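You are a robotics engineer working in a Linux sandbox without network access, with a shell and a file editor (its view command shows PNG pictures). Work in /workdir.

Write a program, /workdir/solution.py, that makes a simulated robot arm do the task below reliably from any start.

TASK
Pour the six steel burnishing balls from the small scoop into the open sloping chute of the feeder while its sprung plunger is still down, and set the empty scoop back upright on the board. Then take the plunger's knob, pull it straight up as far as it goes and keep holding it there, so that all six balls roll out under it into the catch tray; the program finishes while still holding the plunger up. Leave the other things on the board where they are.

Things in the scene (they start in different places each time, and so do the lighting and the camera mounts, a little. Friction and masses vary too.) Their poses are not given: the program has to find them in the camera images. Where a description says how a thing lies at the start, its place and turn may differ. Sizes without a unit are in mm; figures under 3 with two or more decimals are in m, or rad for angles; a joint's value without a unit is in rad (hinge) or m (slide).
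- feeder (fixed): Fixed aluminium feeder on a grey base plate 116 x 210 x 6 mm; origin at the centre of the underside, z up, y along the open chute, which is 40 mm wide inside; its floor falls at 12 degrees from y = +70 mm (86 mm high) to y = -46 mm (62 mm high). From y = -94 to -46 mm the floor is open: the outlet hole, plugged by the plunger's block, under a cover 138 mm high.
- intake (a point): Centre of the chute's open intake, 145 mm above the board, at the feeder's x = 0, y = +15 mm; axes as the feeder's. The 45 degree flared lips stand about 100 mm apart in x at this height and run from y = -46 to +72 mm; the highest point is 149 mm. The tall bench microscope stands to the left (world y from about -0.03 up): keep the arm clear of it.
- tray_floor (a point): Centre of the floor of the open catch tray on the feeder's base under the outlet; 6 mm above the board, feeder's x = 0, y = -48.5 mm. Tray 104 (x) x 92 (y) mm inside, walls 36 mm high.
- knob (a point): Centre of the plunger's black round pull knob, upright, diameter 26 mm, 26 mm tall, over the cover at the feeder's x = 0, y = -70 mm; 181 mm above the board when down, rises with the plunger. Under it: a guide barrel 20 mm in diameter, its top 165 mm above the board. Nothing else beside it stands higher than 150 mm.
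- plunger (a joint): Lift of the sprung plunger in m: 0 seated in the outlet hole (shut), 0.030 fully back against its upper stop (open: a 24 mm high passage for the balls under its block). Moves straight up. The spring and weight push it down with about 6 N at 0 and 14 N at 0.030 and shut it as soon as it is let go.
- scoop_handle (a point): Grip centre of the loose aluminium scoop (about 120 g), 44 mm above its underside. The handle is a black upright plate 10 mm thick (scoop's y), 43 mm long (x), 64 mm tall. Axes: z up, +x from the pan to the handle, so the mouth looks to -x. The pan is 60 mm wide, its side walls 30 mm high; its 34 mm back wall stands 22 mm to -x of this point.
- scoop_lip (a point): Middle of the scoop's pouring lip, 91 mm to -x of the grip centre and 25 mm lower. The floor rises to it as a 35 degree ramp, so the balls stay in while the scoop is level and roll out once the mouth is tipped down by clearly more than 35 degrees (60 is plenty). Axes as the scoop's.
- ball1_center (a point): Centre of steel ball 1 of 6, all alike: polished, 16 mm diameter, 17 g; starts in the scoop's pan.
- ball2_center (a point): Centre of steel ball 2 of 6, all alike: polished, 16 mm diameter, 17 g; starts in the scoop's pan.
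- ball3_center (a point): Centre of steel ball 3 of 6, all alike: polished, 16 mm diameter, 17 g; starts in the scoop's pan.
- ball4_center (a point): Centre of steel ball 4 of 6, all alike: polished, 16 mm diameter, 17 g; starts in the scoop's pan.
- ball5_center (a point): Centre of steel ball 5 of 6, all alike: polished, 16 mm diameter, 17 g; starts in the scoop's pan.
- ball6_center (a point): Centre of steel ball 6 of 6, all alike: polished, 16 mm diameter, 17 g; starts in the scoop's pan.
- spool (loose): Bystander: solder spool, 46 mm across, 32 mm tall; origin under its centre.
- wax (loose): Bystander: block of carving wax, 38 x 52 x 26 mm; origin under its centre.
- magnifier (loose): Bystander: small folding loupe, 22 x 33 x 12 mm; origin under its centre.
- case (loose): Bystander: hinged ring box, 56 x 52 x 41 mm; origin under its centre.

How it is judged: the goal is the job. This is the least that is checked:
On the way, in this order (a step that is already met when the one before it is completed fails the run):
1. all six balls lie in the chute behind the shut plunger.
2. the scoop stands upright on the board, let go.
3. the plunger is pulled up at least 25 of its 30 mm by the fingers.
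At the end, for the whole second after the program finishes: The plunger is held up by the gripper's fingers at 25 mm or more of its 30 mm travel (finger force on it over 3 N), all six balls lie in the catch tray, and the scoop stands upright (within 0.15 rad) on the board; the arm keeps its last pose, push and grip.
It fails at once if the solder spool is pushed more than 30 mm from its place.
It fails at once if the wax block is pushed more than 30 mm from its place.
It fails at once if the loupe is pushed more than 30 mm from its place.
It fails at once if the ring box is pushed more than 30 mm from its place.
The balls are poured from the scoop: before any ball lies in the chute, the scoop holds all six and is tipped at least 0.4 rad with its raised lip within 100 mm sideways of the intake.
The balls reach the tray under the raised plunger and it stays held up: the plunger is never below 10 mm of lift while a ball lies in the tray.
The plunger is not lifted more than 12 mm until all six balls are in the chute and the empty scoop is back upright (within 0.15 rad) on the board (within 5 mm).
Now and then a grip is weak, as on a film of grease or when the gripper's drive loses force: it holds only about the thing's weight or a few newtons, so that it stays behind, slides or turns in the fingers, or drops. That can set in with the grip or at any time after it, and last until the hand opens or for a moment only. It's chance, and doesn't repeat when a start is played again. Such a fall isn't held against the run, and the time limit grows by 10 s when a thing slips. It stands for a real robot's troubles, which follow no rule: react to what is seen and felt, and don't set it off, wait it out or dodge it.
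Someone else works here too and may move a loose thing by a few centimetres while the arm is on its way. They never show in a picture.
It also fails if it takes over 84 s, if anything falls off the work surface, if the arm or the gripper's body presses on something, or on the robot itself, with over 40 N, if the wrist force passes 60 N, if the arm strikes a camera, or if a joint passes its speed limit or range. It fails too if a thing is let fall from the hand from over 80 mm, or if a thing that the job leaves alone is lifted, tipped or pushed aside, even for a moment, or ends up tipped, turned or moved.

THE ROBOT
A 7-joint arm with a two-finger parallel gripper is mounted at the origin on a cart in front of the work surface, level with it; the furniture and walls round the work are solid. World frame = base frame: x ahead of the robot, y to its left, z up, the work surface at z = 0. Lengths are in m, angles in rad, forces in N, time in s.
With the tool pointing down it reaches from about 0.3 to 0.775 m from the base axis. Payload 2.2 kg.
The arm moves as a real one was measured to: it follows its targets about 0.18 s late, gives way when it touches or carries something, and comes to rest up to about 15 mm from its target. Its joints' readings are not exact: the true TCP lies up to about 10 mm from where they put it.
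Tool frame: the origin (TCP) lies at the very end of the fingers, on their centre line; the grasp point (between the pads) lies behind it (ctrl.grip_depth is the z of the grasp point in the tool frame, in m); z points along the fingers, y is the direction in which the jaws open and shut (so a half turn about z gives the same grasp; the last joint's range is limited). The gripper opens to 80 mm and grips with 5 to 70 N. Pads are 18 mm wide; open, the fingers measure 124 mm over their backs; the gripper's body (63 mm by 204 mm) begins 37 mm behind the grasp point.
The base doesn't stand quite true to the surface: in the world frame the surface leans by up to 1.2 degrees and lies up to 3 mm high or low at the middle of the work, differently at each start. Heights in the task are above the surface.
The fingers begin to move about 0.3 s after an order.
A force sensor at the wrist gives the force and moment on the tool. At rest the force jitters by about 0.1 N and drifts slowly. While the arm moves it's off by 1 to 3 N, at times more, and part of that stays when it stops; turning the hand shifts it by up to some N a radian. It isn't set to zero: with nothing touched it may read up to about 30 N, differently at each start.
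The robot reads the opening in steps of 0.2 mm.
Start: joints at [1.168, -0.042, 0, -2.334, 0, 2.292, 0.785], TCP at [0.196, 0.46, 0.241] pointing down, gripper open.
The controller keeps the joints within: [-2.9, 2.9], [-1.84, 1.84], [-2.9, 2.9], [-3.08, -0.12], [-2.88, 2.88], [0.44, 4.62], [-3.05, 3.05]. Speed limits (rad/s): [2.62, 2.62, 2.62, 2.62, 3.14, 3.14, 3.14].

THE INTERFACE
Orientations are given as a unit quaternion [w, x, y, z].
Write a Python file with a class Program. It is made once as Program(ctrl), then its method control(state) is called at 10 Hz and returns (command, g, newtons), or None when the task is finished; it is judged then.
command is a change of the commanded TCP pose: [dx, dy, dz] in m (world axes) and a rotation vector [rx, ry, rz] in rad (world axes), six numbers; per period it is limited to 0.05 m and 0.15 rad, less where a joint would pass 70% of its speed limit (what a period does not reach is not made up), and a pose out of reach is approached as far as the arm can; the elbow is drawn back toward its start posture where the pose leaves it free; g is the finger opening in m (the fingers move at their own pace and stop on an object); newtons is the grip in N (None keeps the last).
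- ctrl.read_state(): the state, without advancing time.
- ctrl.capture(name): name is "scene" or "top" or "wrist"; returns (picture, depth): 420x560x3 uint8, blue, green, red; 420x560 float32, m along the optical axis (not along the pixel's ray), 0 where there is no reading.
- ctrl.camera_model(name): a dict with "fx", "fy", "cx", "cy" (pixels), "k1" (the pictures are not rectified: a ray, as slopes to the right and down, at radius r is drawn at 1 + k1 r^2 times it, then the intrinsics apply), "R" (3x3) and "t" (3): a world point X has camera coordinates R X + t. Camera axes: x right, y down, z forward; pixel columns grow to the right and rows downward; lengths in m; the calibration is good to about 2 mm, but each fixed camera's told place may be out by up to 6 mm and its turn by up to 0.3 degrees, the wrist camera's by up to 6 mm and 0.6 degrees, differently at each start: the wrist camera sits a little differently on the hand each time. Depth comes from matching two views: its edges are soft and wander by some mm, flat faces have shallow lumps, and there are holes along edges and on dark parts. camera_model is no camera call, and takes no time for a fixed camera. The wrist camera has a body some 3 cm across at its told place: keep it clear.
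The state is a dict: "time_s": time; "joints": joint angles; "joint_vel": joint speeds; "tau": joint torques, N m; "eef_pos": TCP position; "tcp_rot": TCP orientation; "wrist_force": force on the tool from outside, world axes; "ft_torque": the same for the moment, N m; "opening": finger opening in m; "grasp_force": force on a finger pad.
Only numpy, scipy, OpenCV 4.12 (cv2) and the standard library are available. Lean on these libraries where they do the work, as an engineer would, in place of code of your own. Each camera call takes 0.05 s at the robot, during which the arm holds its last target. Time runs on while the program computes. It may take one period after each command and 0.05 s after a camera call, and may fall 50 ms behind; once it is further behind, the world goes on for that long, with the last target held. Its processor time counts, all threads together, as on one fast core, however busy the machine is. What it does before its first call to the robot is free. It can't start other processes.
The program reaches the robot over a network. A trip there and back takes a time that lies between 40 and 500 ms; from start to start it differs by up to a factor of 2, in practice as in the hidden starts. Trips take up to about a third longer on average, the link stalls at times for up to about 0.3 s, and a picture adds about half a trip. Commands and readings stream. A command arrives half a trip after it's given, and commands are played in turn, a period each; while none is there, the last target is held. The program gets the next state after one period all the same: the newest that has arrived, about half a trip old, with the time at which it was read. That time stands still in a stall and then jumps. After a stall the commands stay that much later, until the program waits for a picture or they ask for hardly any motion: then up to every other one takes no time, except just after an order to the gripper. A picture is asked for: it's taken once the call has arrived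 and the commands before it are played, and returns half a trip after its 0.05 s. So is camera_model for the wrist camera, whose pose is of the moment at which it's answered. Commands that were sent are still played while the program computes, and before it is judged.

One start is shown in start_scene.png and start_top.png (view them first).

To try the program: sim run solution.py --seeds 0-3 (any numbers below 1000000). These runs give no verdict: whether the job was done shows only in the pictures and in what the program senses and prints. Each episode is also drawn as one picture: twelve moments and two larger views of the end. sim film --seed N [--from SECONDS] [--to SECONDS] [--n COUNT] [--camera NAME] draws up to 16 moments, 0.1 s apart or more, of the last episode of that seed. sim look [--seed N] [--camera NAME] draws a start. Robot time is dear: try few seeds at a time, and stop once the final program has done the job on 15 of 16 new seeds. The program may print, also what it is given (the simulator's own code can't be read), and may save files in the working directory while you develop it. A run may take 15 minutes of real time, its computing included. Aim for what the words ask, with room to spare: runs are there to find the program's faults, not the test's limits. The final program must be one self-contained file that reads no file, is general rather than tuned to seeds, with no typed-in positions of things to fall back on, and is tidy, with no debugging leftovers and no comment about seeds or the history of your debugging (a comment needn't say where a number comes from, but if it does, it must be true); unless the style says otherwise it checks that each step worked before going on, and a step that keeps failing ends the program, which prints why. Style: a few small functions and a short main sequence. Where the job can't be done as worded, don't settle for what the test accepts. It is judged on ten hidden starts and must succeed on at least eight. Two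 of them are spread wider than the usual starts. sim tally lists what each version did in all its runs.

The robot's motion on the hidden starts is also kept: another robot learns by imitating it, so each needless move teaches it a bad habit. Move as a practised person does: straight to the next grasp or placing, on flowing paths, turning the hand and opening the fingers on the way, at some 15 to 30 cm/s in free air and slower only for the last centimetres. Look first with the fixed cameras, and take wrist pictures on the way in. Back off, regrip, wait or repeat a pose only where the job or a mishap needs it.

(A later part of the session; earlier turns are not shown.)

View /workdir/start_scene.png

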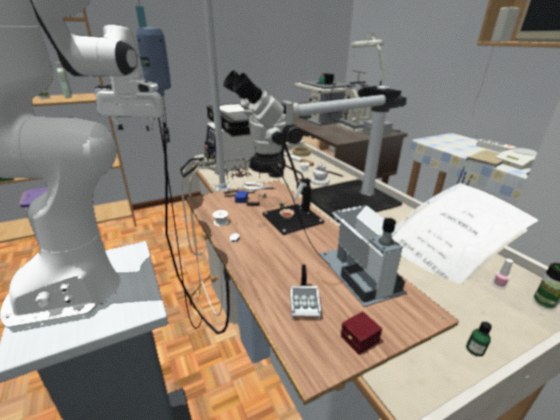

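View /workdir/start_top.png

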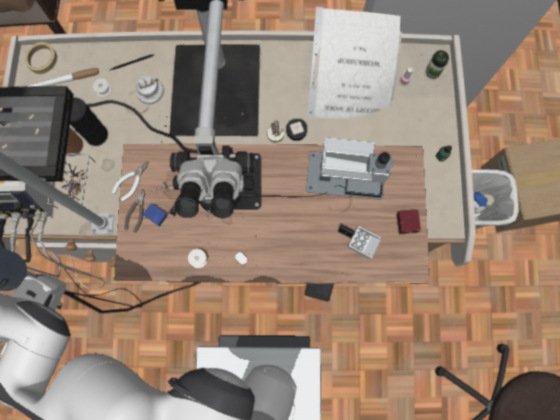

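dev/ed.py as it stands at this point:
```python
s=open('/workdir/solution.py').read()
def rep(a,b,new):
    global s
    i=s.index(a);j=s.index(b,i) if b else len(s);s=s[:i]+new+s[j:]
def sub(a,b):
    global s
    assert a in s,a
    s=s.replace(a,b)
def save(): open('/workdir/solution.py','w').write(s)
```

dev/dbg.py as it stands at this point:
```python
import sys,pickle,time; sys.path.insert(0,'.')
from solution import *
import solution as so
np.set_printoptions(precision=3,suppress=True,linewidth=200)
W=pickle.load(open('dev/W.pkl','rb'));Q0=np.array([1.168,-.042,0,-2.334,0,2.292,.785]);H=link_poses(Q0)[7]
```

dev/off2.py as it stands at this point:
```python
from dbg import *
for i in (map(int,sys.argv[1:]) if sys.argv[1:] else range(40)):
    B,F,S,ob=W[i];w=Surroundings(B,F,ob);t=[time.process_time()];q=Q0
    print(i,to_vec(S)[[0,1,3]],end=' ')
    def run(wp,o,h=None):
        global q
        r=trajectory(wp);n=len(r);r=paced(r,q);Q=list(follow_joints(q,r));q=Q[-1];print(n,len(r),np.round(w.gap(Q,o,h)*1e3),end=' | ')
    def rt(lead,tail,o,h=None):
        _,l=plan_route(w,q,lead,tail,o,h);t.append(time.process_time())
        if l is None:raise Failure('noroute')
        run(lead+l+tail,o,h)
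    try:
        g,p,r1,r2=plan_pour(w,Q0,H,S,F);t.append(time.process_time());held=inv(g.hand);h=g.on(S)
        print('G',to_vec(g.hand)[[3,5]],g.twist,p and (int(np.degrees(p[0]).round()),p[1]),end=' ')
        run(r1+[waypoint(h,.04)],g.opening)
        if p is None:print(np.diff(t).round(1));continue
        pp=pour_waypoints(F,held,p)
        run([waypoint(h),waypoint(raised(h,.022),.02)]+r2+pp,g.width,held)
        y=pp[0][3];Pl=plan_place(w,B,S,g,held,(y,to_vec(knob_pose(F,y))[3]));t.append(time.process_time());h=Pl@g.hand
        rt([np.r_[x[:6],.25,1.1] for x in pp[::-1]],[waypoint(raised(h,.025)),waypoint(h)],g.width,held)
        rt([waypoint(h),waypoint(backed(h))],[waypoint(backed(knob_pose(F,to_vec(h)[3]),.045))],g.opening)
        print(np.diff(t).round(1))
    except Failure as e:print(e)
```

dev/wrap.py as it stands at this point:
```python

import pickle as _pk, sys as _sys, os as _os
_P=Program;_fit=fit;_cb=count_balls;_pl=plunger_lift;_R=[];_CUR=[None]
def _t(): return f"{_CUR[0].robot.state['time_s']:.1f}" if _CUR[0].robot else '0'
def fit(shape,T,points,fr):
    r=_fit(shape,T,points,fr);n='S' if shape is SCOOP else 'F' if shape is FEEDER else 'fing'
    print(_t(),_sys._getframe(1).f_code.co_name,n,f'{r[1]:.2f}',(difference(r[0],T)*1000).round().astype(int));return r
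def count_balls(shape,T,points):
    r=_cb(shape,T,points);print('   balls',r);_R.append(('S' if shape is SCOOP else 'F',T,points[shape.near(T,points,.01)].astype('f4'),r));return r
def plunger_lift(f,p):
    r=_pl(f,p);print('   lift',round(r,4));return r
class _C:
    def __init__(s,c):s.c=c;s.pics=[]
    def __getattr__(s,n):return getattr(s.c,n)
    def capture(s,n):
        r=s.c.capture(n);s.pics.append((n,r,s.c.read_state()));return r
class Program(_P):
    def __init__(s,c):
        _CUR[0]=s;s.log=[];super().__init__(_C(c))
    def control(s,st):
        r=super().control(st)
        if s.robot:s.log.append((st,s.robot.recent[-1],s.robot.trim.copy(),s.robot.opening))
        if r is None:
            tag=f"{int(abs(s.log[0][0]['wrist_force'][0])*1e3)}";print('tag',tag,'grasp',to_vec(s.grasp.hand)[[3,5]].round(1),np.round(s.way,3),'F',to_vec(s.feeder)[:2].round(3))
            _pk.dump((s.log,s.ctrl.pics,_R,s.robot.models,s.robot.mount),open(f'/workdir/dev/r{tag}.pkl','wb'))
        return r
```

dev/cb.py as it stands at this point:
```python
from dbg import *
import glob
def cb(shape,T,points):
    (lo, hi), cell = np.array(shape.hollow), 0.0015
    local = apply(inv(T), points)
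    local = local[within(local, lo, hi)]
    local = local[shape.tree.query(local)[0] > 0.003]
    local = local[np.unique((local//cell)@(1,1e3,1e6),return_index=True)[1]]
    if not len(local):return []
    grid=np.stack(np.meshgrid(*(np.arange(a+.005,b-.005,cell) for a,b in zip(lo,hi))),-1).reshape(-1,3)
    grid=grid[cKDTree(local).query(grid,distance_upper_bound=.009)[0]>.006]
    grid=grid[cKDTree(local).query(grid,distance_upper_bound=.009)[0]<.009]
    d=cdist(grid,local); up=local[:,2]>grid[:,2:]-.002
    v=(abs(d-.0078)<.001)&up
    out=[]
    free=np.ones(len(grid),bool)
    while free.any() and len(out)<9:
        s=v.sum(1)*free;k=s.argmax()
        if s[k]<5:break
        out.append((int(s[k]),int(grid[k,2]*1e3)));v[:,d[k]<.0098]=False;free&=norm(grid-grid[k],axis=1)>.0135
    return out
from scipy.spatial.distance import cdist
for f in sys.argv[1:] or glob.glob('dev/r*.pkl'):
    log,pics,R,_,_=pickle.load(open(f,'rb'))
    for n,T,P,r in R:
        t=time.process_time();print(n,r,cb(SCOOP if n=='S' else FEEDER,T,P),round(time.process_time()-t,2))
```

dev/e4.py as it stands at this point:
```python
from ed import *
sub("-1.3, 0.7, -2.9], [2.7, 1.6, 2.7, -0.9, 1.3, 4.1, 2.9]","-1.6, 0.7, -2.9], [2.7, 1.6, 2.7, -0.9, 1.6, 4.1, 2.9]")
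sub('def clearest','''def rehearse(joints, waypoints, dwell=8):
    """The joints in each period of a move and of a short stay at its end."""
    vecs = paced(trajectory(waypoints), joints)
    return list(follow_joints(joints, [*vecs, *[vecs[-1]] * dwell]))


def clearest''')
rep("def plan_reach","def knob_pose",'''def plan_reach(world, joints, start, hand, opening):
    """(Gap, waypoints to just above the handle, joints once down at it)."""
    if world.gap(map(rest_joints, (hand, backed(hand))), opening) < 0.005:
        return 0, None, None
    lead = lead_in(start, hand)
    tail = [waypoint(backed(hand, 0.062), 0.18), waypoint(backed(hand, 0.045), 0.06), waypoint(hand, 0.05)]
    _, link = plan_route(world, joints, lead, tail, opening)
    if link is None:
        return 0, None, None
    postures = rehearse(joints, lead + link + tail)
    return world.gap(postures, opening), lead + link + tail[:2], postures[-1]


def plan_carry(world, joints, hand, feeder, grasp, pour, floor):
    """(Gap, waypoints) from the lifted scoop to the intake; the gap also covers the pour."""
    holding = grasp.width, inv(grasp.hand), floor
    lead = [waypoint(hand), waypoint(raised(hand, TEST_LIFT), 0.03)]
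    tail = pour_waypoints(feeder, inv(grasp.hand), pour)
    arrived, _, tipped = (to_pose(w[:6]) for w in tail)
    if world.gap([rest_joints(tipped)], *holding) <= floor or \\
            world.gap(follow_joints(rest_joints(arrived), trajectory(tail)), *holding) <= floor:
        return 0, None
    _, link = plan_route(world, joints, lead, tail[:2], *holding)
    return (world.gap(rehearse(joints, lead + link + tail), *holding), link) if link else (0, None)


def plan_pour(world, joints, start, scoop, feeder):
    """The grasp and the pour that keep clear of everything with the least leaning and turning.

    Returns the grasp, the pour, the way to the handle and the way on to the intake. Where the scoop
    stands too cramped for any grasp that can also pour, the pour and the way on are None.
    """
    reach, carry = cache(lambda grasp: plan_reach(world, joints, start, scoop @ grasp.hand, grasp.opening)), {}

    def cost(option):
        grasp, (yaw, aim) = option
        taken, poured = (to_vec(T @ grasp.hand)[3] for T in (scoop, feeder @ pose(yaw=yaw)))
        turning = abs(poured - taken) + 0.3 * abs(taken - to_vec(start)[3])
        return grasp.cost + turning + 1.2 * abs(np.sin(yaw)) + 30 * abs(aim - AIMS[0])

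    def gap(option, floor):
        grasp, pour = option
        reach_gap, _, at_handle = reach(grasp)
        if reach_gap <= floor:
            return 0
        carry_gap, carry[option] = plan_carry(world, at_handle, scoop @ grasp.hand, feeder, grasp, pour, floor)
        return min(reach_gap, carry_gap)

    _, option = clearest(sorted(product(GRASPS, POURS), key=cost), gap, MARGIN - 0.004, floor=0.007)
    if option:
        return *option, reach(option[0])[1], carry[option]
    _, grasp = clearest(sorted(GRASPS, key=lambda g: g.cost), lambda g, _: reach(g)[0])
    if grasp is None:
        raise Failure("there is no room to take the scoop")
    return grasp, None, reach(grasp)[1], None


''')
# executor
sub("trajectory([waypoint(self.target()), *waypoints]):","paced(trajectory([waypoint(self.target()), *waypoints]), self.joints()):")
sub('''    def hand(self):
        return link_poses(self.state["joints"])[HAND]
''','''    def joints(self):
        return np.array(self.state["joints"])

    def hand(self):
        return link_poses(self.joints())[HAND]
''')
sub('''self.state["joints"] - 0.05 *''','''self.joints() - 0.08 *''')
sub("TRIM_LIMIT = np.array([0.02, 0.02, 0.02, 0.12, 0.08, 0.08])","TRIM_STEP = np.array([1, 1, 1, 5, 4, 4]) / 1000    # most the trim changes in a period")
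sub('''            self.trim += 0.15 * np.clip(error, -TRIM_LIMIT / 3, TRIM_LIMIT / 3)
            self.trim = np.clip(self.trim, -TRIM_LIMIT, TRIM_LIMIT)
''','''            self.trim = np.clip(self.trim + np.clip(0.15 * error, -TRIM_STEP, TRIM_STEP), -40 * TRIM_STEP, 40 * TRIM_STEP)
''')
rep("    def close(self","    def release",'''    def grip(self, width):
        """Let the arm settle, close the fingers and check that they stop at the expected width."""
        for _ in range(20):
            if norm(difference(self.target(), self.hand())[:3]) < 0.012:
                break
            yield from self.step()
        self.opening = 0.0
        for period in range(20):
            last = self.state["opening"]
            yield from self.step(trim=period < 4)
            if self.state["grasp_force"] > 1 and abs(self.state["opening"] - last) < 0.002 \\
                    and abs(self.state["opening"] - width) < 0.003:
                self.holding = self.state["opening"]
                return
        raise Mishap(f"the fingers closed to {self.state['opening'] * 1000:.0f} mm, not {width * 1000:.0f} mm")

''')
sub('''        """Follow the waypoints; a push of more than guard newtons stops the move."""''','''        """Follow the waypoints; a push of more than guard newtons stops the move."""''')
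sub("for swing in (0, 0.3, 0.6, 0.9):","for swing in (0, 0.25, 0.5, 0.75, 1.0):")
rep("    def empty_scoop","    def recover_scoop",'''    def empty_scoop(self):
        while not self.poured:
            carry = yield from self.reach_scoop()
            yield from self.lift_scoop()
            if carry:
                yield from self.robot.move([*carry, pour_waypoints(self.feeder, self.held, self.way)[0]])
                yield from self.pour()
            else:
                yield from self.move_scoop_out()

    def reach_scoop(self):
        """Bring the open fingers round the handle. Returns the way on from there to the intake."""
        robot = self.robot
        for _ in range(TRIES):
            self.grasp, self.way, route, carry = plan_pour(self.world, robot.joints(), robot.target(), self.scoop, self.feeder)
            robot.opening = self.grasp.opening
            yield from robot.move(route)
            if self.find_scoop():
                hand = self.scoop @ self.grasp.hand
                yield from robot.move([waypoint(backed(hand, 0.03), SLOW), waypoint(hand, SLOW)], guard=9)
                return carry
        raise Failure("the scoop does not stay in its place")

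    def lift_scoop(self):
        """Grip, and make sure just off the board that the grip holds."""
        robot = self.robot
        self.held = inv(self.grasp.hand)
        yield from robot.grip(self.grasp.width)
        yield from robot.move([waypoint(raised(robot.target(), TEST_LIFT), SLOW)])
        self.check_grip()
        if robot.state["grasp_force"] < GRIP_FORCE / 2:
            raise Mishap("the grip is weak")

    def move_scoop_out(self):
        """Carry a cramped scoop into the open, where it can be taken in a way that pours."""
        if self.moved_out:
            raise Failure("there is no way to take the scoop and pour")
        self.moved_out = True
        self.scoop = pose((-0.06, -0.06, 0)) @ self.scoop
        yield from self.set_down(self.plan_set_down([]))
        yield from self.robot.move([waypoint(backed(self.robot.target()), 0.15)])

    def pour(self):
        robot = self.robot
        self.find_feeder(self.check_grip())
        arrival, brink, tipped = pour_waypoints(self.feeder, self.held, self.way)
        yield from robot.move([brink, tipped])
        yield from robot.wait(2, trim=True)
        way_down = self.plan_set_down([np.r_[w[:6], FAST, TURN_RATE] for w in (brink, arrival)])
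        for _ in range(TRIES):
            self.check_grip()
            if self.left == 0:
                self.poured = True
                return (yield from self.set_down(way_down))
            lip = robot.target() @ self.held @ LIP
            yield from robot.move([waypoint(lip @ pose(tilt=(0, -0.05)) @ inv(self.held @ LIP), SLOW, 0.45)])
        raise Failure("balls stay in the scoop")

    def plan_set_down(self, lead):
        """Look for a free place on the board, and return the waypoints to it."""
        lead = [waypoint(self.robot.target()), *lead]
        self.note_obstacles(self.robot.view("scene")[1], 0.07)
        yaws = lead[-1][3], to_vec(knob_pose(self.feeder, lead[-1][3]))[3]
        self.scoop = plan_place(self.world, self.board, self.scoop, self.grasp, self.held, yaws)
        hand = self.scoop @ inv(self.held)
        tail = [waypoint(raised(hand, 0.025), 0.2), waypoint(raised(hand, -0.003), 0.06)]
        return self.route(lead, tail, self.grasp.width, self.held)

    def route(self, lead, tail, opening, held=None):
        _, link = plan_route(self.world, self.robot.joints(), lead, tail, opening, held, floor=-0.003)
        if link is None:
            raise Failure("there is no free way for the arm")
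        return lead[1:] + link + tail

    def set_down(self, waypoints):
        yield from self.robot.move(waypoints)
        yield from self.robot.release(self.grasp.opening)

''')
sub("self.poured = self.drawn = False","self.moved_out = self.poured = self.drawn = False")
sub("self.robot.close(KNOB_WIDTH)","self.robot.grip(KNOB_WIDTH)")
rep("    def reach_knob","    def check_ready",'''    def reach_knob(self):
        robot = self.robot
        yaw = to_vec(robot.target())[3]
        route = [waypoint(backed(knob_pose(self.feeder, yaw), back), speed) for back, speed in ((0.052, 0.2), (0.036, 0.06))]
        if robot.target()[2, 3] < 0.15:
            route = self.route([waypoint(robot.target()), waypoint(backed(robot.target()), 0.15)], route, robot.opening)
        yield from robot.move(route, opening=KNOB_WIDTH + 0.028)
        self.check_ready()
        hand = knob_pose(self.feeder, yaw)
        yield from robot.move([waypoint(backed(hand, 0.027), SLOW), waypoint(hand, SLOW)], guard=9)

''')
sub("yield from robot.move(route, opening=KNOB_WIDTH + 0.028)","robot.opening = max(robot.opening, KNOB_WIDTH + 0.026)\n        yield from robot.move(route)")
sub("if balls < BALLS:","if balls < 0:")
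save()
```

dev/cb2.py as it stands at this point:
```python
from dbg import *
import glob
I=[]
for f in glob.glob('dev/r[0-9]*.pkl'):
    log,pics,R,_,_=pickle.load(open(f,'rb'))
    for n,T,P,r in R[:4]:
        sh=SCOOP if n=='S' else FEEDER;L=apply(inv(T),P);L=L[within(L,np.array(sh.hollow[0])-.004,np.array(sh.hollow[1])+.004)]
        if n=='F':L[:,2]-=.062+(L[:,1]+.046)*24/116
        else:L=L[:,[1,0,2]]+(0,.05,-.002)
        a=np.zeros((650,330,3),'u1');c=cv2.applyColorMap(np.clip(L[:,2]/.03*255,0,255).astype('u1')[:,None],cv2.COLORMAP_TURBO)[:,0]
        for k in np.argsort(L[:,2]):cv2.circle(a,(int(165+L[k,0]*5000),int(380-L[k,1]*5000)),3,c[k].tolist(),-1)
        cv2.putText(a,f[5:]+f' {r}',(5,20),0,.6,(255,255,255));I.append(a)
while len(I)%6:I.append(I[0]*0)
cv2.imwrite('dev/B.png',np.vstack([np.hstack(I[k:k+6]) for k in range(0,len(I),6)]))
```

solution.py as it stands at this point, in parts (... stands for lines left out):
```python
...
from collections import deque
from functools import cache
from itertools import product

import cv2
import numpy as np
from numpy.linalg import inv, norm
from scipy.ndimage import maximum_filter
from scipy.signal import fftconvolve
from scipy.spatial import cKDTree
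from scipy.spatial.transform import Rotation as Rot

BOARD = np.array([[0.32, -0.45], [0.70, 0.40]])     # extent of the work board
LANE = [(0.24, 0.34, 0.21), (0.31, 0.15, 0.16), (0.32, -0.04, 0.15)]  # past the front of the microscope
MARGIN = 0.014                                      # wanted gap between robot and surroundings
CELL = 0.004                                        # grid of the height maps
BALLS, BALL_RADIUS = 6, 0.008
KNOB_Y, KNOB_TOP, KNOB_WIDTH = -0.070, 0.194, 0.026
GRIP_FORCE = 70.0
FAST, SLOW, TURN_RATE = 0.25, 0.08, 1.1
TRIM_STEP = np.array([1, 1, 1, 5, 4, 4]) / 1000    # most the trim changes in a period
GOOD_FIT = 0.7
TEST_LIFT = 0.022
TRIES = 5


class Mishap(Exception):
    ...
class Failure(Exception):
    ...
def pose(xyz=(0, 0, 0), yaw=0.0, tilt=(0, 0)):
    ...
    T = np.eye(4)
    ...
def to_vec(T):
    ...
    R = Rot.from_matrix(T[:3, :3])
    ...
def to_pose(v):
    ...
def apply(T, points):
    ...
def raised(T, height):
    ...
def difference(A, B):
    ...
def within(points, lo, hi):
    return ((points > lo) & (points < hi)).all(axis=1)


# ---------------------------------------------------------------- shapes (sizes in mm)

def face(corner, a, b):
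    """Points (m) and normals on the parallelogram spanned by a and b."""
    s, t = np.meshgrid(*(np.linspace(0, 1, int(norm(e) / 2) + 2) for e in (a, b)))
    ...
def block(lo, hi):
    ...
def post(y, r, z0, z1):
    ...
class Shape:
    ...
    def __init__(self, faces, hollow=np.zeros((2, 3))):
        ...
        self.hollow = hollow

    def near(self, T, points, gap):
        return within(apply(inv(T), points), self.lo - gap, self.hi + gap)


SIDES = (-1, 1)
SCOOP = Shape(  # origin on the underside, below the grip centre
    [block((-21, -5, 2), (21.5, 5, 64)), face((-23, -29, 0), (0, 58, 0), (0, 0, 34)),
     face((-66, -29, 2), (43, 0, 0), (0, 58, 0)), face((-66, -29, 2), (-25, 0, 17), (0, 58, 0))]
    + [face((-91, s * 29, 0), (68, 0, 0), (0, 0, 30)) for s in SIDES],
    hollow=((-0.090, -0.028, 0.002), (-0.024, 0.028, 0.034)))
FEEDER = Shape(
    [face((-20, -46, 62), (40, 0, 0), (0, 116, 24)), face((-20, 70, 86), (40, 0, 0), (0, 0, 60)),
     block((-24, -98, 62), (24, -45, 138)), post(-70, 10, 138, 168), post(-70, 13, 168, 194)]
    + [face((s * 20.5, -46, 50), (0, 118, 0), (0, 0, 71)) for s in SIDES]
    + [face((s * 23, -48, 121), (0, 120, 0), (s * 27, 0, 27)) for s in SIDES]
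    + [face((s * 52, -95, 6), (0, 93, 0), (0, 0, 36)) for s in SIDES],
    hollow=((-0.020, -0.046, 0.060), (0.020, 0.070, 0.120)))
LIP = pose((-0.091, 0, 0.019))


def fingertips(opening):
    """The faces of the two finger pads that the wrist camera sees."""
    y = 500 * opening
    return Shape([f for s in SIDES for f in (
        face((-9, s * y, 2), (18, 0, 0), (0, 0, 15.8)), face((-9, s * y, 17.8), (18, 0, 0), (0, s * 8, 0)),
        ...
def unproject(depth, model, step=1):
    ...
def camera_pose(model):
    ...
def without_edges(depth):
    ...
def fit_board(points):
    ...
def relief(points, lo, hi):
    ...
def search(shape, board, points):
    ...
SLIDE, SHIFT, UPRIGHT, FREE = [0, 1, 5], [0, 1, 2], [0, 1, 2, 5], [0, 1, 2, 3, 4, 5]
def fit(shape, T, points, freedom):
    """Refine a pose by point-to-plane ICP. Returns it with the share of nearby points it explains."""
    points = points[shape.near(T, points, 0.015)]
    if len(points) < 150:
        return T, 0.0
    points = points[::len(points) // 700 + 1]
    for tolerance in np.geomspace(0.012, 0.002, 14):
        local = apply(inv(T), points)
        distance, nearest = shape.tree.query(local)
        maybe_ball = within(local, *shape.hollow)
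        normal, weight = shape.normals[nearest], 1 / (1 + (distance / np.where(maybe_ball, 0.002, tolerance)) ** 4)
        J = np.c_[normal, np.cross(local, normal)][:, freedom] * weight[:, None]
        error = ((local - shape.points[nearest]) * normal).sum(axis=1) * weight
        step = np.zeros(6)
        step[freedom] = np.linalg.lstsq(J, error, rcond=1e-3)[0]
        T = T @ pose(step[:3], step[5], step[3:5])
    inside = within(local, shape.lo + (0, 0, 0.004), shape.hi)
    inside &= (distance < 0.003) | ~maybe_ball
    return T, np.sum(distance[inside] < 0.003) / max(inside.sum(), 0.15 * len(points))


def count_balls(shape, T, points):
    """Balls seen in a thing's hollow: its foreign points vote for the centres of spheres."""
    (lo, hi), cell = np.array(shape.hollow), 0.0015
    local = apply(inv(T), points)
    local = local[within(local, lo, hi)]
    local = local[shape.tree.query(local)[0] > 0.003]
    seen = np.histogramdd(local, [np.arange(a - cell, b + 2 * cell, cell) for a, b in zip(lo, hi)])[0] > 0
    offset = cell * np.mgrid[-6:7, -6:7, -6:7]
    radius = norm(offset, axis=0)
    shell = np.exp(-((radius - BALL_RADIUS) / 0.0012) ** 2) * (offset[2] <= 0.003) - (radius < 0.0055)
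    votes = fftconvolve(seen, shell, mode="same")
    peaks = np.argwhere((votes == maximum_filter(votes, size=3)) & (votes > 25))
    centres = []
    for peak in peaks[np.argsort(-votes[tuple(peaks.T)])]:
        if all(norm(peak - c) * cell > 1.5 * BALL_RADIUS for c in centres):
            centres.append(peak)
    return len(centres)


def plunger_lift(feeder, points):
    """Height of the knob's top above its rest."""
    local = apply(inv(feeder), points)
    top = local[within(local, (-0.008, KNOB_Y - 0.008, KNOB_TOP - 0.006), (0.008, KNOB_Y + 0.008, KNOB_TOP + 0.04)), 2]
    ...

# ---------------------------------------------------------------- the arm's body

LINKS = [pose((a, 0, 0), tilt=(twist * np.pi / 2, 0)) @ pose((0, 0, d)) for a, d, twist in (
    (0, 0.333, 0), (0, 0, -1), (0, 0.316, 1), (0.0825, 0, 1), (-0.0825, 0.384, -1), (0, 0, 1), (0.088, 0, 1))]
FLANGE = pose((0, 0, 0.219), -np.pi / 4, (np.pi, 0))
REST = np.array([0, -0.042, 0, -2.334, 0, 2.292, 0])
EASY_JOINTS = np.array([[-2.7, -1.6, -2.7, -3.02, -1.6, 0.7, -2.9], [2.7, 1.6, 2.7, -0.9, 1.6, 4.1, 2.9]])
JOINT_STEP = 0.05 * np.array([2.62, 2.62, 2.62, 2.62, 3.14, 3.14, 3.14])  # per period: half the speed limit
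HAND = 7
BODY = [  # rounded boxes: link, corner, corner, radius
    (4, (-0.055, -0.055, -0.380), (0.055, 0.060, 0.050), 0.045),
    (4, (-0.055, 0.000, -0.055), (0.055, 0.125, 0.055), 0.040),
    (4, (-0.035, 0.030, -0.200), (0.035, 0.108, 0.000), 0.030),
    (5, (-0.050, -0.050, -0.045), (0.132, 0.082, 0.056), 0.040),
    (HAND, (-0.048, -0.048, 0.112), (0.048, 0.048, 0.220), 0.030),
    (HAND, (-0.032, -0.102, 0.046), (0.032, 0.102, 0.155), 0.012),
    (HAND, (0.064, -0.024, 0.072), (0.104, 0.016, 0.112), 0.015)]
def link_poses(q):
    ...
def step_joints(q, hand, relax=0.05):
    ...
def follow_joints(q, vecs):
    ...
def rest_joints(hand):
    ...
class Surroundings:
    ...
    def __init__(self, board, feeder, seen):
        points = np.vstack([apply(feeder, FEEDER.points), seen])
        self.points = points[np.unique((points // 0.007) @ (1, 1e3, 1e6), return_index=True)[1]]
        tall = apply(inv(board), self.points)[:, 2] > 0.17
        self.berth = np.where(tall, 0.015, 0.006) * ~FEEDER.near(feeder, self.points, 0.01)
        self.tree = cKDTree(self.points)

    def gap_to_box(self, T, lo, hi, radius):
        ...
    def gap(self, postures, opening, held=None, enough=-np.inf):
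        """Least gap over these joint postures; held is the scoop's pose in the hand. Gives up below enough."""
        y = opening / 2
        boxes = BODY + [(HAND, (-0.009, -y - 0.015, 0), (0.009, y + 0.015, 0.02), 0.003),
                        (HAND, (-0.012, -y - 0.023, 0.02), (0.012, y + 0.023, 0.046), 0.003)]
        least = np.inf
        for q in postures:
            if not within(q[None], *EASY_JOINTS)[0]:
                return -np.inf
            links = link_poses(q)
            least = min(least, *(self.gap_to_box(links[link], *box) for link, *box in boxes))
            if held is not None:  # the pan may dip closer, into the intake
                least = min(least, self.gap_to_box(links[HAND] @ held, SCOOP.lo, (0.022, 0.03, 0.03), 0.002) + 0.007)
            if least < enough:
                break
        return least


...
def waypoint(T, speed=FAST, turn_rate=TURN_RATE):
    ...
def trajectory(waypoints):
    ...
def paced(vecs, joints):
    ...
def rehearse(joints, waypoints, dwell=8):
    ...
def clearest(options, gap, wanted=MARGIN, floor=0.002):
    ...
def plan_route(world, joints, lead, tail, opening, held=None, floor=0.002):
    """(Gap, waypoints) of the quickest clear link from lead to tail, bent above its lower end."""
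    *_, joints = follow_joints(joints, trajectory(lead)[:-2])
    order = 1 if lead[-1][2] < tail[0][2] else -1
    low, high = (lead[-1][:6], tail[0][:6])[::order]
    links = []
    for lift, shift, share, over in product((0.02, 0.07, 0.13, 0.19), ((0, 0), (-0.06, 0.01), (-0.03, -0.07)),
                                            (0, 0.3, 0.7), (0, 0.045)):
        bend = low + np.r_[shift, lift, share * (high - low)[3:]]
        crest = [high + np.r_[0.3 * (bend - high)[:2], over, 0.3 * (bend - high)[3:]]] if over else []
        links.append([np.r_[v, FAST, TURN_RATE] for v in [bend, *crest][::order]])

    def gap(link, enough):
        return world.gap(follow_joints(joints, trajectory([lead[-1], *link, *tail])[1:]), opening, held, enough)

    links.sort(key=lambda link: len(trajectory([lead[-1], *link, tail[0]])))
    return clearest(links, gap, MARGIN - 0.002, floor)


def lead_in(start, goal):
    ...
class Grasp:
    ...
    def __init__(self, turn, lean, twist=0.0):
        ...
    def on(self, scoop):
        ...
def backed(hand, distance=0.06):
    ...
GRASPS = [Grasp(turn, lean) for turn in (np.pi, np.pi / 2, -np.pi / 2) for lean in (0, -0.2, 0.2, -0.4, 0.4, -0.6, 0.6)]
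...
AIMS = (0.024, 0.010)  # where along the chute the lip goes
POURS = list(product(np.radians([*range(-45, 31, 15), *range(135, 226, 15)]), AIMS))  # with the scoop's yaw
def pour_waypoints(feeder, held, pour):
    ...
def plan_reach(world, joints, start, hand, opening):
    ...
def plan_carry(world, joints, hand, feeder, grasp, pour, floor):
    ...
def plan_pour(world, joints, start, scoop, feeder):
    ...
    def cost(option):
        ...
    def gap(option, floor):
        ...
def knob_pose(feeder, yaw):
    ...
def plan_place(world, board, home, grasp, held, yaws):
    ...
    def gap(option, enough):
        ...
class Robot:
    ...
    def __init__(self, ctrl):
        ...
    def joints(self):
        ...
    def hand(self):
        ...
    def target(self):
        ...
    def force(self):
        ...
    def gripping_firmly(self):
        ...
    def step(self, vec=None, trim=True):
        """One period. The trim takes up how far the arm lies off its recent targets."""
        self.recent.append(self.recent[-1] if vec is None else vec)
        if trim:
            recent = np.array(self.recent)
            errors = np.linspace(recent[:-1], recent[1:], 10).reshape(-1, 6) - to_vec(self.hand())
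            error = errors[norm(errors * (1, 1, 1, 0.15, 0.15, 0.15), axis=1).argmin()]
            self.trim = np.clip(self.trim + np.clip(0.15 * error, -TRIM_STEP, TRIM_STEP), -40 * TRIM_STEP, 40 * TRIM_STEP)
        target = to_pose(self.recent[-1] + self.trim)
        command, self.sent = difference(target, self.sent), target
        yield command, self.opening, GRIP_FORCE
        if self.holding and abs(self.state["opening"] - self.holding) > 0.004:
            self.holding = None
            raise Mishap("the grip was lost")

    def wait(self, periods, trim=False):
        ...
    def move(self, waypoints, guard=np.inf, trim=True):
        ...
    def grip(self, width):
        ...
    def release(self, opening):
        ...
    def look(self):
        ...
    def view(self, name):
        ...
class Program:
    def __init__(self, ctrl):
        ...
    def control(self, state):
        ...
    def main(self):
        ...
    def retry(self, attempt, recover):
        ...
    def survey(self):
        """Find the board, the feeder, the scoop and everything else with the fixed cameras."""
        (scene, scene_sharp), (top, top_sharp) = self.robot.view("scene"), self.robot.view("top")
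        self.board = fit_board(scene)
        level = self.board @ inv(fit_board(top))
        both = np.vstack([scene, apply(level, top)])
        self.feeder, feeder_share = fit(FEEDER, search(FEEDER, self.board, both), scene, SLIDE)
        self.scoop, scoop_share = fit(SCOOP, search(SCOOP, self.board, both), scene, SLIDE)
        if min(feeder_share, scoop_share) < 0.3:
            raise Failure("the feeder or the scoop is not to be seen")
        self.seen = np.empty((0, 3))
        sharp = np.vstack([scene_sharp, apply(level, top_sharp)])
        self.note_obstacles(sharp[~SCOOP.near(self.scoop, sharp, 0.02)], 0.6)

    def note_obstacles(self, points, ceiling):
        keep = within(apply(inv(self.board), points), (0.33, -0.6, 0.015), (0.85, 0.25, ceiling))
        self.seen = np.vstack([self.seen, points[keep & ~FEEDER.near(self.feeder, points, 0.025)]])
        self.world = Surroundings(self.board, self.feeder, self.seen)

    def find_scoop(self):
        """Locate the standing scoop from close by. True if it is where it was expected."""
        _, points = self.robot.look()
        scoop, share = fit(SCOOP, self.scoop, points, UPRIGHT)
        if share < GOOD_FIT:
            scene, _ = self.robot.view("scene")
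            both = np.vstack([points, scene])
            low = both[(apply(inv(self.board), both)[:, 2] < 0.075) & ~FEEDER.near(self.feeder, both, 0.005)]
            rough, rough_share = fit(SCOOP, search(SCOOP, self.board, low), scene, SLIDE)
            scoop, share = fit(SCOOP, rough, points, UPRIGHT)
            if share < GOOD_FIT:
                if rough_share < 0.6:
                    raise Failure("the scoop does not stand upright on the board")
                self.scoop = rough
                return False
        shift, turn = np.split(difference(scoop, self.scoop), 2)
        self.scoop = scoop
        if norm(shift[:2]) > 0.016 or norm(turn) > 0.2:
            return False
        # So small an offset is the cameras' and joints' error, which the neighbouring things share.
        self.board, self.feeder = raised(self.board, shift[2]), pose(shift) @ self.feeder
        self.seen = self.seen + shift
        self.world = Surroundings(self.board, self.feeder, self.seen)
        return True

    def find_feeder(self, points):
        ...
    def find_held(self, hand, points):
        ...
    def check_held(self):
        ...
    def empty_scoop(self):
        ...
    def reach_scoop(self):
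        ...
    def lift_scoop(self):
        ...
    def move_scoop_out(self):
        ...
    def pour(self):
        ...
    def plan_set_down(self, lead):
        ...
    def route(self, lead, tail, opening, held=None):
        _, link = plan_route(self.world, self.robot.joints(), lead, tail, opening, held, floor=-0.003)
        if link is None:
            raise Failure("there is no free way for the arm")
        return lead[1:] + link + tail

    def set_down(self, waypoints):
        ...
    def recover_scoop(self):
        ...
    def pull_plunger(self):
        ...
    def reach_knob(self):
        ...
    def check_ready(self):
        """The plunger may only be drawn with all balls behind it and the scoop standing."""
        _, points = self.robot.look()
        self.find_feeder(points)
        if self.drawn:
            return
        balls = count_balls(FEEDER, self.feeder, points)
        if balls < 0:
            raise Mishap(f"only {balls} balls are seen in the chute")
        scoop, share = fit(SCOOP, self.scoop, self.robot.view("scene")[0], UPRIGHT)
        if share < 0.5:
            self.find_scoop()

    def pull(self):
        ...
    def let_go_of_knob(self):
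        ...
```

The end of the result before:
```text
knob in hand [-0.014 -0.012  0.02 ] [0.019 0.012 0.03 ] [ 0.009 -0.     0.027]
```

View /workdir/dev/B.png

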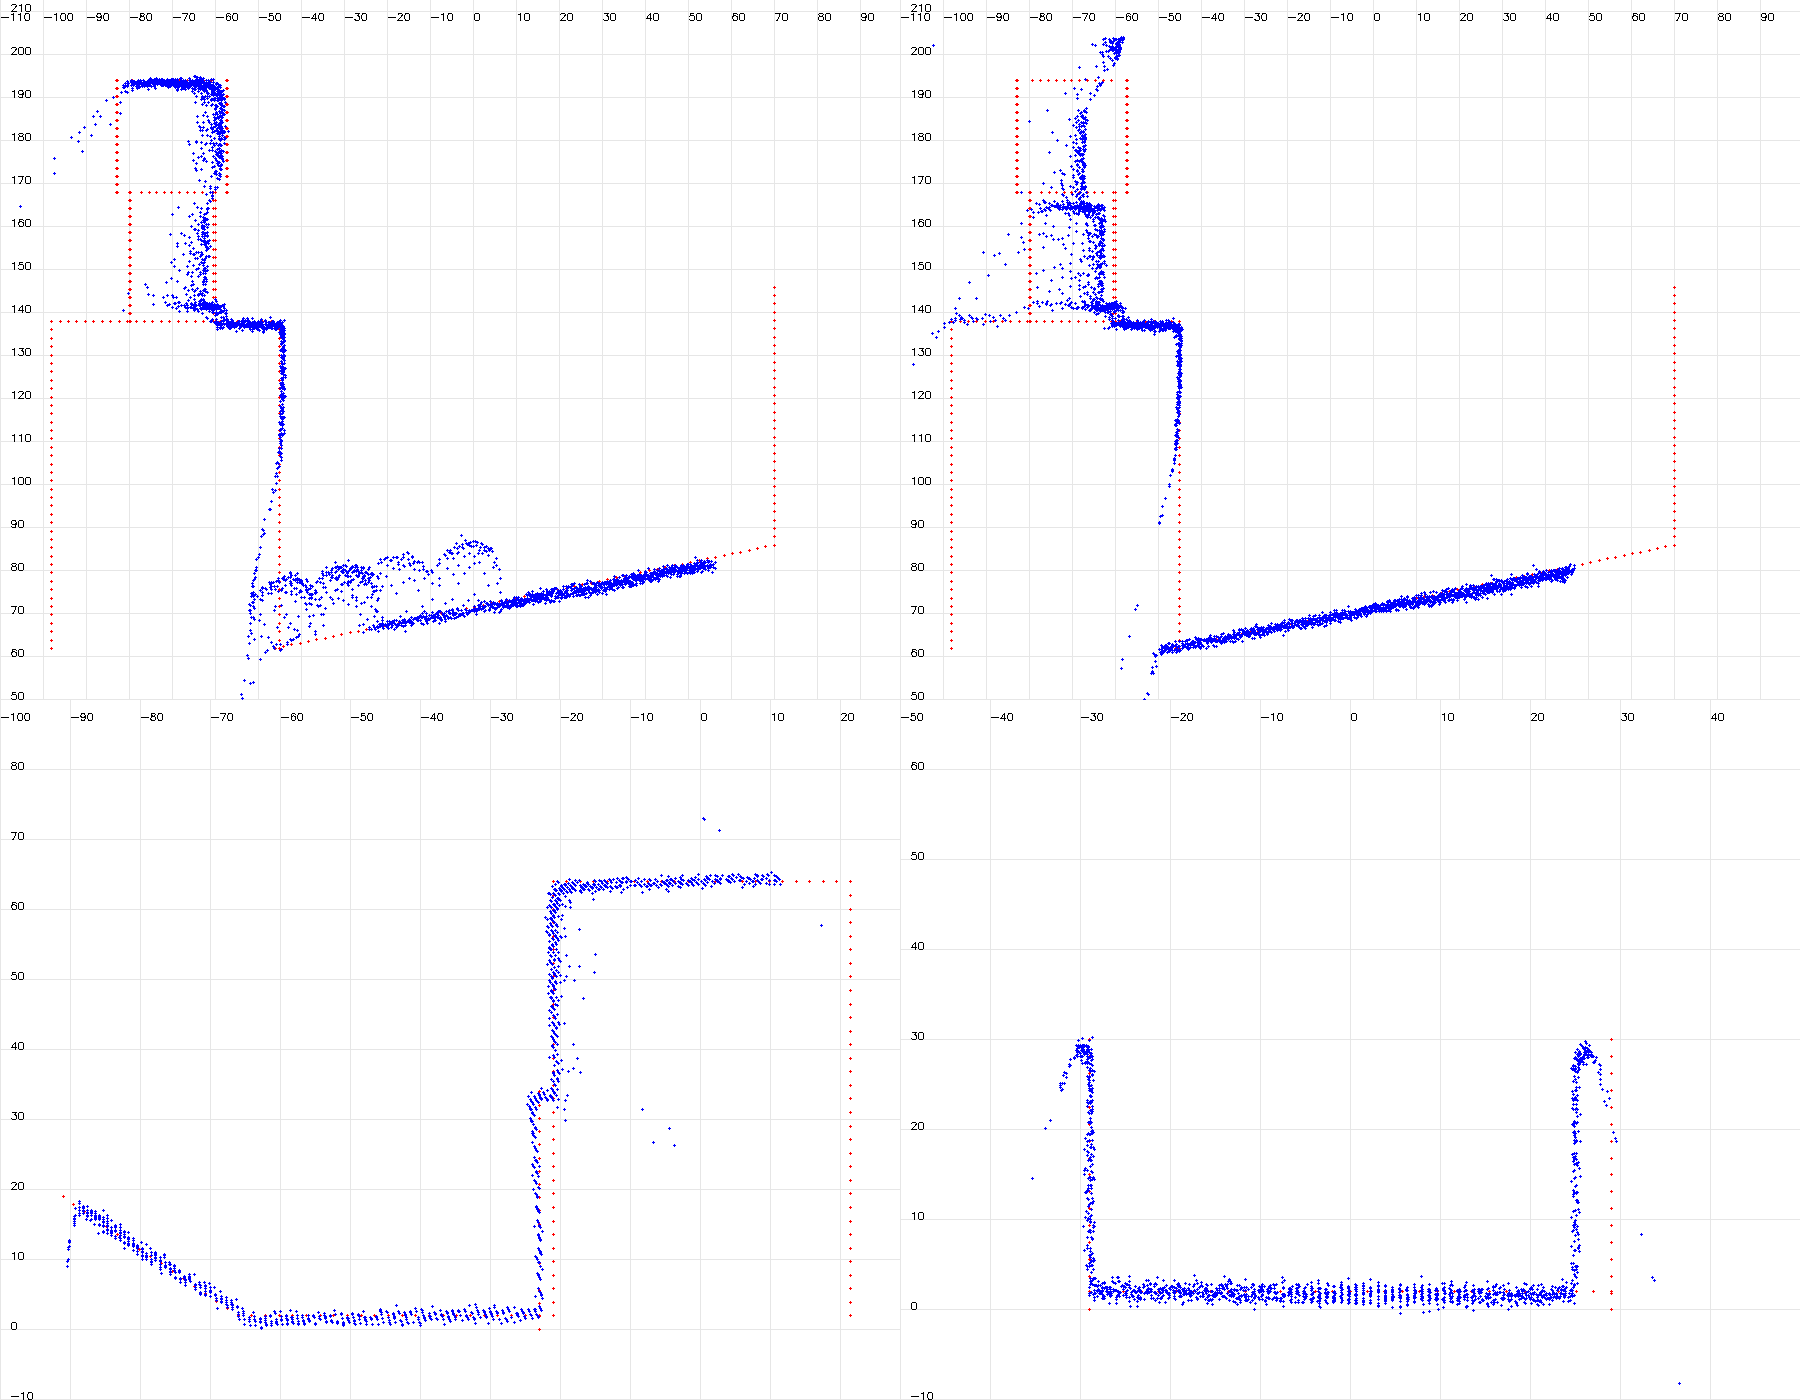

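```bash
cd /workdir; cat > dev/e6.py <<'E'
from ed import *
rep("SCOOP = Shape(","LIP = ",'''SCOOP = Shape(  # origin on the underside, below the grip centre
    [block((-21.5, -5, 2), (21.5, 5, 64)), face((-23.5, -28.5, 0), (0, 57, 0), (0, 0, 34)),
     face((-66, -28.5, 2.5), (43, 0, 0), (0, 57, 0)), face((-66, -28.5, 2.5), (-25, 0, 17), (0, 57, 0))]
    + [face((-91, s * 28.5, 0), (68, 0, 0), (0, 0, 30)) for s in SIDES],
    hollow=((-0.090, -0.026, 0.002), (-0.025, 0.026, 0.028)))
FEEDER = Shape(
    [face((-20, -46, 62), (40, 0, 0), (0, 116, 24)), face((-20, 70, 86), (40, 0, 0), (0, 0, 60)),
     block((-24, -98, 102), (24, -43, 138)), face((-24, -98, 6), (48, 0, 0), (0, 0, 96)),
     post(-70, 10, 138, 165), post(-70, 13, 168, 194)]
    + [face((s * 20.5, -98, 50), (0, 170, 0), (0, 0, 71)) for s in SIDES]
    + [face((s * 23, -48, 121), (0, 120, 0), (s * 27, 0, 27)) for s in SIDES]
    + [face((s * 52, -95, 6), (0, 93, 0), (0, 0, 36)) for s in SIDES],
    hollow=((-0.019, -0.049, 0.060), (0.019, 0.068, 0.112)))
''')
sub("shape.lo + (0, 0, 0.004), shape.hi)","shape.lo + (-0.002, -0.002, 0.010), shape.hi + 0.002)")
sub("0.15 * len(points))","0.1 * len(points))")
rep("def count_balls","def plunger_lift",'''def count_balls(shape, T, points):
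    """Balls seen in a thing's hollow: each foreign point is tried as a ball's top, and the best spheres are taken."""
    local = apply(inv(T), points)
    local = thinned(local[within(local, *shape.hollow)], 0.0015)
    local = local[shape.tree.query(local)[0] > 0.004]
    centres = local - (0, 0, BALL_RADIUS)
    distance = cdist(centres, local)
    votes = (abs(distance - BALL_RADIUS) < 0.0012) & (local[:, 2] > centres[:, 2:])
    count = 0
    while votes.size and votes.sum(axis=1).max() >= 24:
        best = votes.sum(axis=1).argmax()
        votes[:, distance[best] < 1.25 * BALL_RADIUS] = False
        votes[norm(centres - centres[best], axis=1) < 1.5 * BALL_RADIUS] = False
        count += 1
    return count


''')
sub("from scipy.signal import fftconvolve\n","");sub("from scipy.spatial.transform","from scipy.spatial.distance import cdist\nfrom scipy.spatial.transform")
sub('''.all(axis=1)


# ---------------------------------------------------------------- shapes''','''.all(axis=1)


def thinned(points, cell):
    return points[np.unique((points // cell) @ (1, 1e3, 1e6), return_index=True)[1]]


# ---------------------------------------------------------------- shapes''')
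sub('''        points = np.vstack([apply(feeder, FEEDER.points), seen])
        self.points = points[np.unique((points // 0.007) @ (1, 1e3, 1e6), return_index=True)[1]]
''','''        self.points = thinned(np.vstack([apply(feeder, FEEDER.points), seen]), 0.007)
''')
sub('''            if not within(q[None], *EASY_JOINTS)[0]:
                return -np.inf
''','''            strain = np.maximum(EASY_JOINTS[0] - q, q - EASY_JOINTS[1]).max()
            if strain > 0:
                least = min(least, 0.005 - 0.05 * strain)
''')
sub('''        """Least gap over these joint postures; held is the scoop's pose in the hand. Gives up below enough."""''','''        """Least gap over these joint postures; a strained joint counts as a narrow gap.

        held is the scoop's pose in the hand. The check ends as soon as the gap is below enough.
        """''')
sub("[[-2.7, -1.6, -2.7,","[[-2.7, -1.6, -1.6,");sub("[2.7, 1.6, 2.7,","[2.7, 1.6, 1.6,")
sub('''    return clearest(links, gap, MARGIN - 0.002, floor)''','''    ends = world.gap([joints, *(rest_joints(to_pose(w[:6])) for w in tail)], opening, held)
    return clearest(links, gap, min(MARGIN, ends) - 0.002, floor)''')
sub("floor=-0.003)","floor=-0.015)")
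sub('''        if trim:
            recent = np.array(self.recent)
''','''        recent = np.array(self.recent)
        if trim and (norm(np.diff(recent[-5:], axis=0).reshape(-1, 2, 3), axis=2) < (0.013, 0.06)).all():
''')
sub("The trim takes up how far the arm lies off its recent targets.","In slow motion the trim takes up how far the arm lies off its recent targets.")
sub("np.array([1, 1, 1, 5, 4, 4]) / 1000    #","np.array([2, 2, 2, 8, 6, 6]) / 1000    #");sub("-40 * TRIM_STEP, 40 * TRIM_STEP","-20 * TRIM_STEP, 20 * TRIM_STEP");sub("0.15 * error","0.18 * error")
rep("    def find_scoop","        shift, turn =",'''    def spot_scoop(self):
        """The standing scoop's pose, roughly, from the scene camera."""
        scene, _ = self.robot.view("scene")
        board = fit_board(scene)
        scene = apply(self.board @ inv(board), scene)
        scoop, share = fit(SCOOP, self.scoop, scene, SLIDE)
        if share < 0.8:
            low = scene[(apply(inv(self.board), scene)[:, 2] < 0.075) & ~FEEDER.near(self.feeder, scene, 0.005)]
            scoop, share = fit(SCOOP, search(SCOOP, self.board, low), scene, SLIDE)
        if share < 0.55:
            raise Failure("the scoop does not stand upright on the board")
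        return scoop

    def find_scoop(self):
        """Locate the standing scoop from close by. True if it is where it was expected."""
        _, points = self.robot.look()
        scoop, share = fit(SCOOP, self.scoop, points, UPRIGHT)
        if share < GOOD_FIT:
            rough = self.spot_scoop()
            scoop, share = fit(SCOOP, rough, points, UPRIGHT)
            if share < GOOD_FIT:
                self.scoop = rough
                return False
''')
sub('''        board = fit_board(scene)
        scene = apply(self.board @ inv(board), scene)
''','''        scene = apply(self.board @ inv(fit_board(scene)), scene)
''')
sub('''        scoop, share = fit(SCOOP, self.scoop, self.robot.view("scene")[0], UPRIGHT)
        if share < 0.5:
            self.find_scoop()
''','''        self.spot_scoop()
''')
sub("if balls < 0:","if balls < BALLS:")
save()
E
python3 dev/e6.py; sed -i 's/np.round(s.way,3)/s.way/' dev/wrap.py
cat > dev/cb.py <<'E'
from dbg import *
import glob,inspect
src=inspect.getsource(count_balls).replace('count = 0','count=[]').replace('>= 24','>= 8').replace('best = votes.sum(axis=1).argmax()','best = votes.sum(axis=1).argmax();count.append(int(votes[best].sum()))').replace('count += 1','pass');exec(src)
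for f in sys.argv[1:] or glob.glob('dev/r[0-9]*.pkl'):
    for n,T,P,r in pickle.load(open(f,'rb'))[2]:
        sh=SCOOP if n=='S' else FEEDER;T,q=fit(sh,T,P,FREE if n=='S' else UPRIGHT);print(f,n,r,round(q,2),count_balls(sh,T,P))
E
export OMP_NUM_THREADS=1 OPENBLAS_NUM_THREADS=1; python3 dev/cb.py; for k in 0 1 2 3; do python3 dev/off2.py $(seq $((k*10)) $((k*10+9))) > dev/o$k.txt & done; wait; cat dev/o?.txt
```

```text
dev/r9465.pkl S 3 0.99 []
dev/r9465.pkl S 4 0.99 []
dev/r9465.pkl S 4 0.99 []
dev/r9465.pkl S 5 0.99 []
dev/r9465.pkl S 4 0.99 []
dev/r3819.pkl S 0 0.99 [9, 9, 8]
dev/r3819.pkl F 7 0.97 [95, 93, 81, 73, 70, 69]
dev/r3819.pkl F 0 0.96 []
0 [ 0.369 -0.229  2.052] G [-1.571  0.   ] 0.0 (180, 0.024) 48 48 35.0 | 40 40 18.0 | 20 22 19.0 | 17 17 13.0 | [0.5 0.1 0.1 0.1]
1 [ 0.358 -0.244  2.716] G [-1.571  0.   ] 0.0 (195, 0.024) 48 48 23.0 | 40 40 14.0 | 21 22 18.0 | 19 19 23.0 | [0.7 0.2 0.1 0.1]
2 [ 0.503 -0.125  0.703] G [1.571 0.2  ] 0.0 (0, 0.024) 60 60 8.0 | 46 46 11.0 | 26 28 14.0 | 18 18 13.0 | [2.  0.3 0.2 0.2]
3 [ 0.482 -0.24  -0.745] G [3.142 0.   ] 0.0 (-15, 0.024) 50 51 18.0 | 44 44 17.0 | 26 28 17.0 | 20 20 14.0 | [0.7 0.2 0.2 0.1]
4 [ 0.436 -0.172 -1.571] G [3.142 0.   ] 0.0 (-15, 0.024) 47 47 25.0 | 46 46 17.0 | 27 29 11.0 | 16 16 13.0 | [0.6 0.2 0.1 0.1]
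5 [ 0.406 -0.199 -1.736] G [-1.571 -0.2  ] 0.0 (180, 0.024) 48 51 9.0 | 40 40 9.0 | 24 25 19.0 | 19 20 23.0 | [9.7 0.3 0.1 0.1]
6 [ 0.426 -0.334 -1.754] G [3.142 0.   ] 0.0 (225, 0.024) 52 52 18.0 | 39 39 15.0 | 21 21 15.0 | 18 18 23.0 | [0.5 0.1 0.1 0.1]
7 [ 0.449 -0.205  0.237] G [1.571 0.   ] 0.0 (0, 0.024) 48 48 20.0 | 45 50 13.0 | 27 37 14.0 | 18 18 18.0 | [0.5 0.2 0.1 0.1]
8 [ 0.429 -0.258  0.855] G [1.571 0.   ] 0.0 (30, 0.01) 50 51 29.0 | 46 46 12.0 | 28 32 17.0 | 17 17 23.0 | [0.6 0.2 0.1 0.1]
9 [ 0.385 -0.25  -1.83 ] G [3.142 0.   ] 0.0 (225, 0.024) 49 49 22.0 | 40 40 16.0 | 20 20 9.0 | 17 17 16.0 | [0.5 0.2 0.  0.1]
10 [ 0.406 -0.154  2.772] G [ 3.142 -0.2  ] 0.0 (180, 0.024) 45 45 33.0 | 40 40 18.0 | 21 24 19.0 | 19 19 23.0 | [1.6 0.2 0.1 0.1]
11 [ 0.401 -0.282 -2.068] G [3.142 0.   ] 0.0 (180, 0.024) 50 50 34.0 | 40 40 18.0 | 22 24 14.0 | 17 17 14.0 | [0.6 0.2 0.1 0.1]
12 [ 0.476 -0.301 -0.317] G [ 1.571 -0.4  ] 0.0 (15, 0.01) 53 55 15.0 | 48 48 15.0 | 30 32 17.0 | 15 15 16.0 | [2.1 0.2 0.4 0.1]
13 [ 0.498 -0.063  0.858] G [3.142 0.6  ] 0.0 None 57 57 13.0 | [0.8]
14 [ 0.497 -0.224  1.321] G [1.571 0.   ] 0.0 (0, 0.024) 50 52 28.0 | 44 48 18.0 | 26 35 19.0 | 17 17 19.0 | [0.7 0.5 0.1 0.1]
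15 [ 0.39  -0.194  2.807] G [-1.571  0.   ] 0.0 (195, 0.024) 47 47 24.0 | 41 41 18.0 | 22 23 14.0 | 18 18 16.0 | [0.7 0.2 0.1 0.1]
16 [ 0.428 -0.18  -1.425] G [1.571 0.   ] 0.0 (-15, 0.024) 47 47 24.0 | 46 48 18.0 | 27 33 18.0 | 18 18 20.0 | [0.9 0.2 0.1 0.1]
17 [ 0.442 -0.129  2.358] G [-1.571  0.   ] 0.0 (225, 0.024) 46 46 14.0 | 44 44 16.0 | 25 25 16.0 | 19 19 17.0 | [2.8 0.2 0.1 0.1]
18 [ 0.518 -0.33   1.455] G [3.142 0.   ] 0.0 (135, 0.01) 57 57 27.0 | 44 44 15.0 | 28 30 15.0 | 16 16 17.0 | [2.1 0.2 0.2 0.1]
19 [ 0.443 -0.084 -1.456] G [1.571 0.   ] 0.0 (-15, 0.024) 47 47 11.0 | 46 47 10.0 | 28 32 17.0 | 19 19 23.0 | [2.8 0.2 0.1 0.2]
20 [ 0.468 -0.179  1.507] G [1.571 0.   ] 0.0 (195, 0.024) 57 57 25.0 | 68 68 13.0 | 20 22 15.0 | 22 22 23.0 | [7.8 0.3 0.1 0.1]
21 [ 0.472 -0.157  3.194] G [-1.571  0.   ] 0.0 (210, 0.024) 51 51 12.0 | 41 41 15.0 | 23 23 16.0 | 18 18 16.0 | [1.6 0.2 0.1 0.1]
22 [ 0.42  -0.197  0.625] G [-1.571  0.   ] 0.0 (30, 0.024) 47 47 27.0 | 46 46 13.0 | 28 31 14.0 | 18 18 23.0 | [0.8 0.2 0.  0.1]
23 [ 0.449 -0.12   0.951] G [-1.571 -0.4  ] 0.0 (180, 0.024) 48 53 21.0 | 49 70 12.0 | 20 22 19.0 | 17 17 23.0 | [2.7 0.2 0.1 0.1]
24 [ 0.458 -0.191  0.066] G [ 3.142 -0.2  ] 0.0 (-30, 0.024) 58 58 10.0 | 45 45 11.0 | 28 30 16.0 | 17 17 15.0 | [3.  0.3 0.  0.1]
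25 [ 0.449 -0.199  0.224] G [1.571 0.4  ] 0.0 (15, 0.024) 48 48 18.0 | 45 45 11.0 | 27 28 15.0 | 17 19 13.0 | [2.  0.1 0.1 0. ]
26 [ 0.456 -0.282 -0.731] G [-1.571  0.   ] 0.0 (30, 0.024) 57 57 23.0 | 47 47 16.0 | 28 32 16.0 | 17 17 23.0 | [1.7 0.1 0.  0.1]
27 [ 0.515 -0.079  2.579] G [-1.571 -0.6  ] 0.0 (15, 0.01) 48 57 19.0 | 54 60 10.0 | noroute
28 [ 0.414 -0.26  -1.877] G [ 3.142 -0.2  ] 0.0 (180, 0.024) 50 51 26.0 | 41 42 18.0 | 23 25 19.0 | 19 19 23.0 | [1.7 0.2 0.1 0.1]
29 [ 0.38  -0.218  1.326] G [-1.571  0.   ] 0.0 (30, 0.024) 47 47 30.0 | 45 45 16.0 | 27 30 16.0 | 18 18 23.0 | [0.7 0.2 0.1 0.1]
30 [ 0.46  -0.169  0.917] G [1.571 0.2  ] 0.0 (-15, 0.01) 47 48 17.0 | 45 45 13.0 | 26 28 9.0 | 16 16 19.0 | [2.7 0.2 0.1 0.1]
31 [ 0.474 -0.303 -0.951] G [ 1.571 -0.4  ] 0.0 (0, 0.024) 52 54 20.0 | 45 45 18.0 | 27 28 16.0 | 18 18 23.0 | [0.6 0.6 0.1 0.1]
32 [ 0.424 -0.19   2.519] G [-1.571  0.   ] 0.0 (225, 0.024) 47 47 27.0 | 42 42 15.0 | 24 24 15.0 | 17 17 13.0 | [2.  0.2 0.1 0.1]
33 [ 0.498 -0.398 -1.52 ] G [3.142 0.   ] 0.0 (180, 0.01) 56 56 29.0 | 45 45 18.0 | 28 30 13.0 | 15 15 12.0 | [0.9 0.2 0.1 0.1]
34 [ 0.367 -0.334 -2.752] G [3.142 0.   ] 0.0 (180, 0.024) 52 52 26.0 | 41 41 18.0 | 22 24 14.0 | 17 17 14.0 | [0.5 0.2 0.1 0.1]
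35 [ 0.386 -0.248  3.228] G [-1.571  0.   ] 0.0 (180, 0.024) 49 49 32.0 | 39 39 18.0 | 21 23 19.0 | 17 17 23.0 | [0.6 0.2 0.1 0.1]
36 [ 0.392 -0.19   1.689] G [-1.571  0.   ] 0.0 (180, 0.024) 47 47 37.0 | 42 42 18.0 | 24 26 19.0 | 19 19 23.0 | [0.5 0.2 0.1 0.1]
37 [ 0.364 -0.243 -2.764] G [-1.571  0.   ] 0.0 (195, 0.024) 48 48 31.0 | 40 40 14.0 | 20 22 10.0 | 18 18 23.0 | [0.7 0.2 0.  0.1]
38 [ 0.43  -0.308 -0.727] G [-1.571  0.   ] 0.0 (-15, 0.024) 58 58 30.0 | 45 45 13.0 | 35 37 17.0 | 17 17 23.0 | [1.1 0.2 0.1 0.1]
39 [ 0.374 -0.208  3.124] G [-1.571  0.   ] 0.0 (195, 0.024) 47 47 30.0 | 39 39 17.0 | 21 23 17.0 | 17 17 13.0 | [0.7 0.2 0.1 0.1]
```

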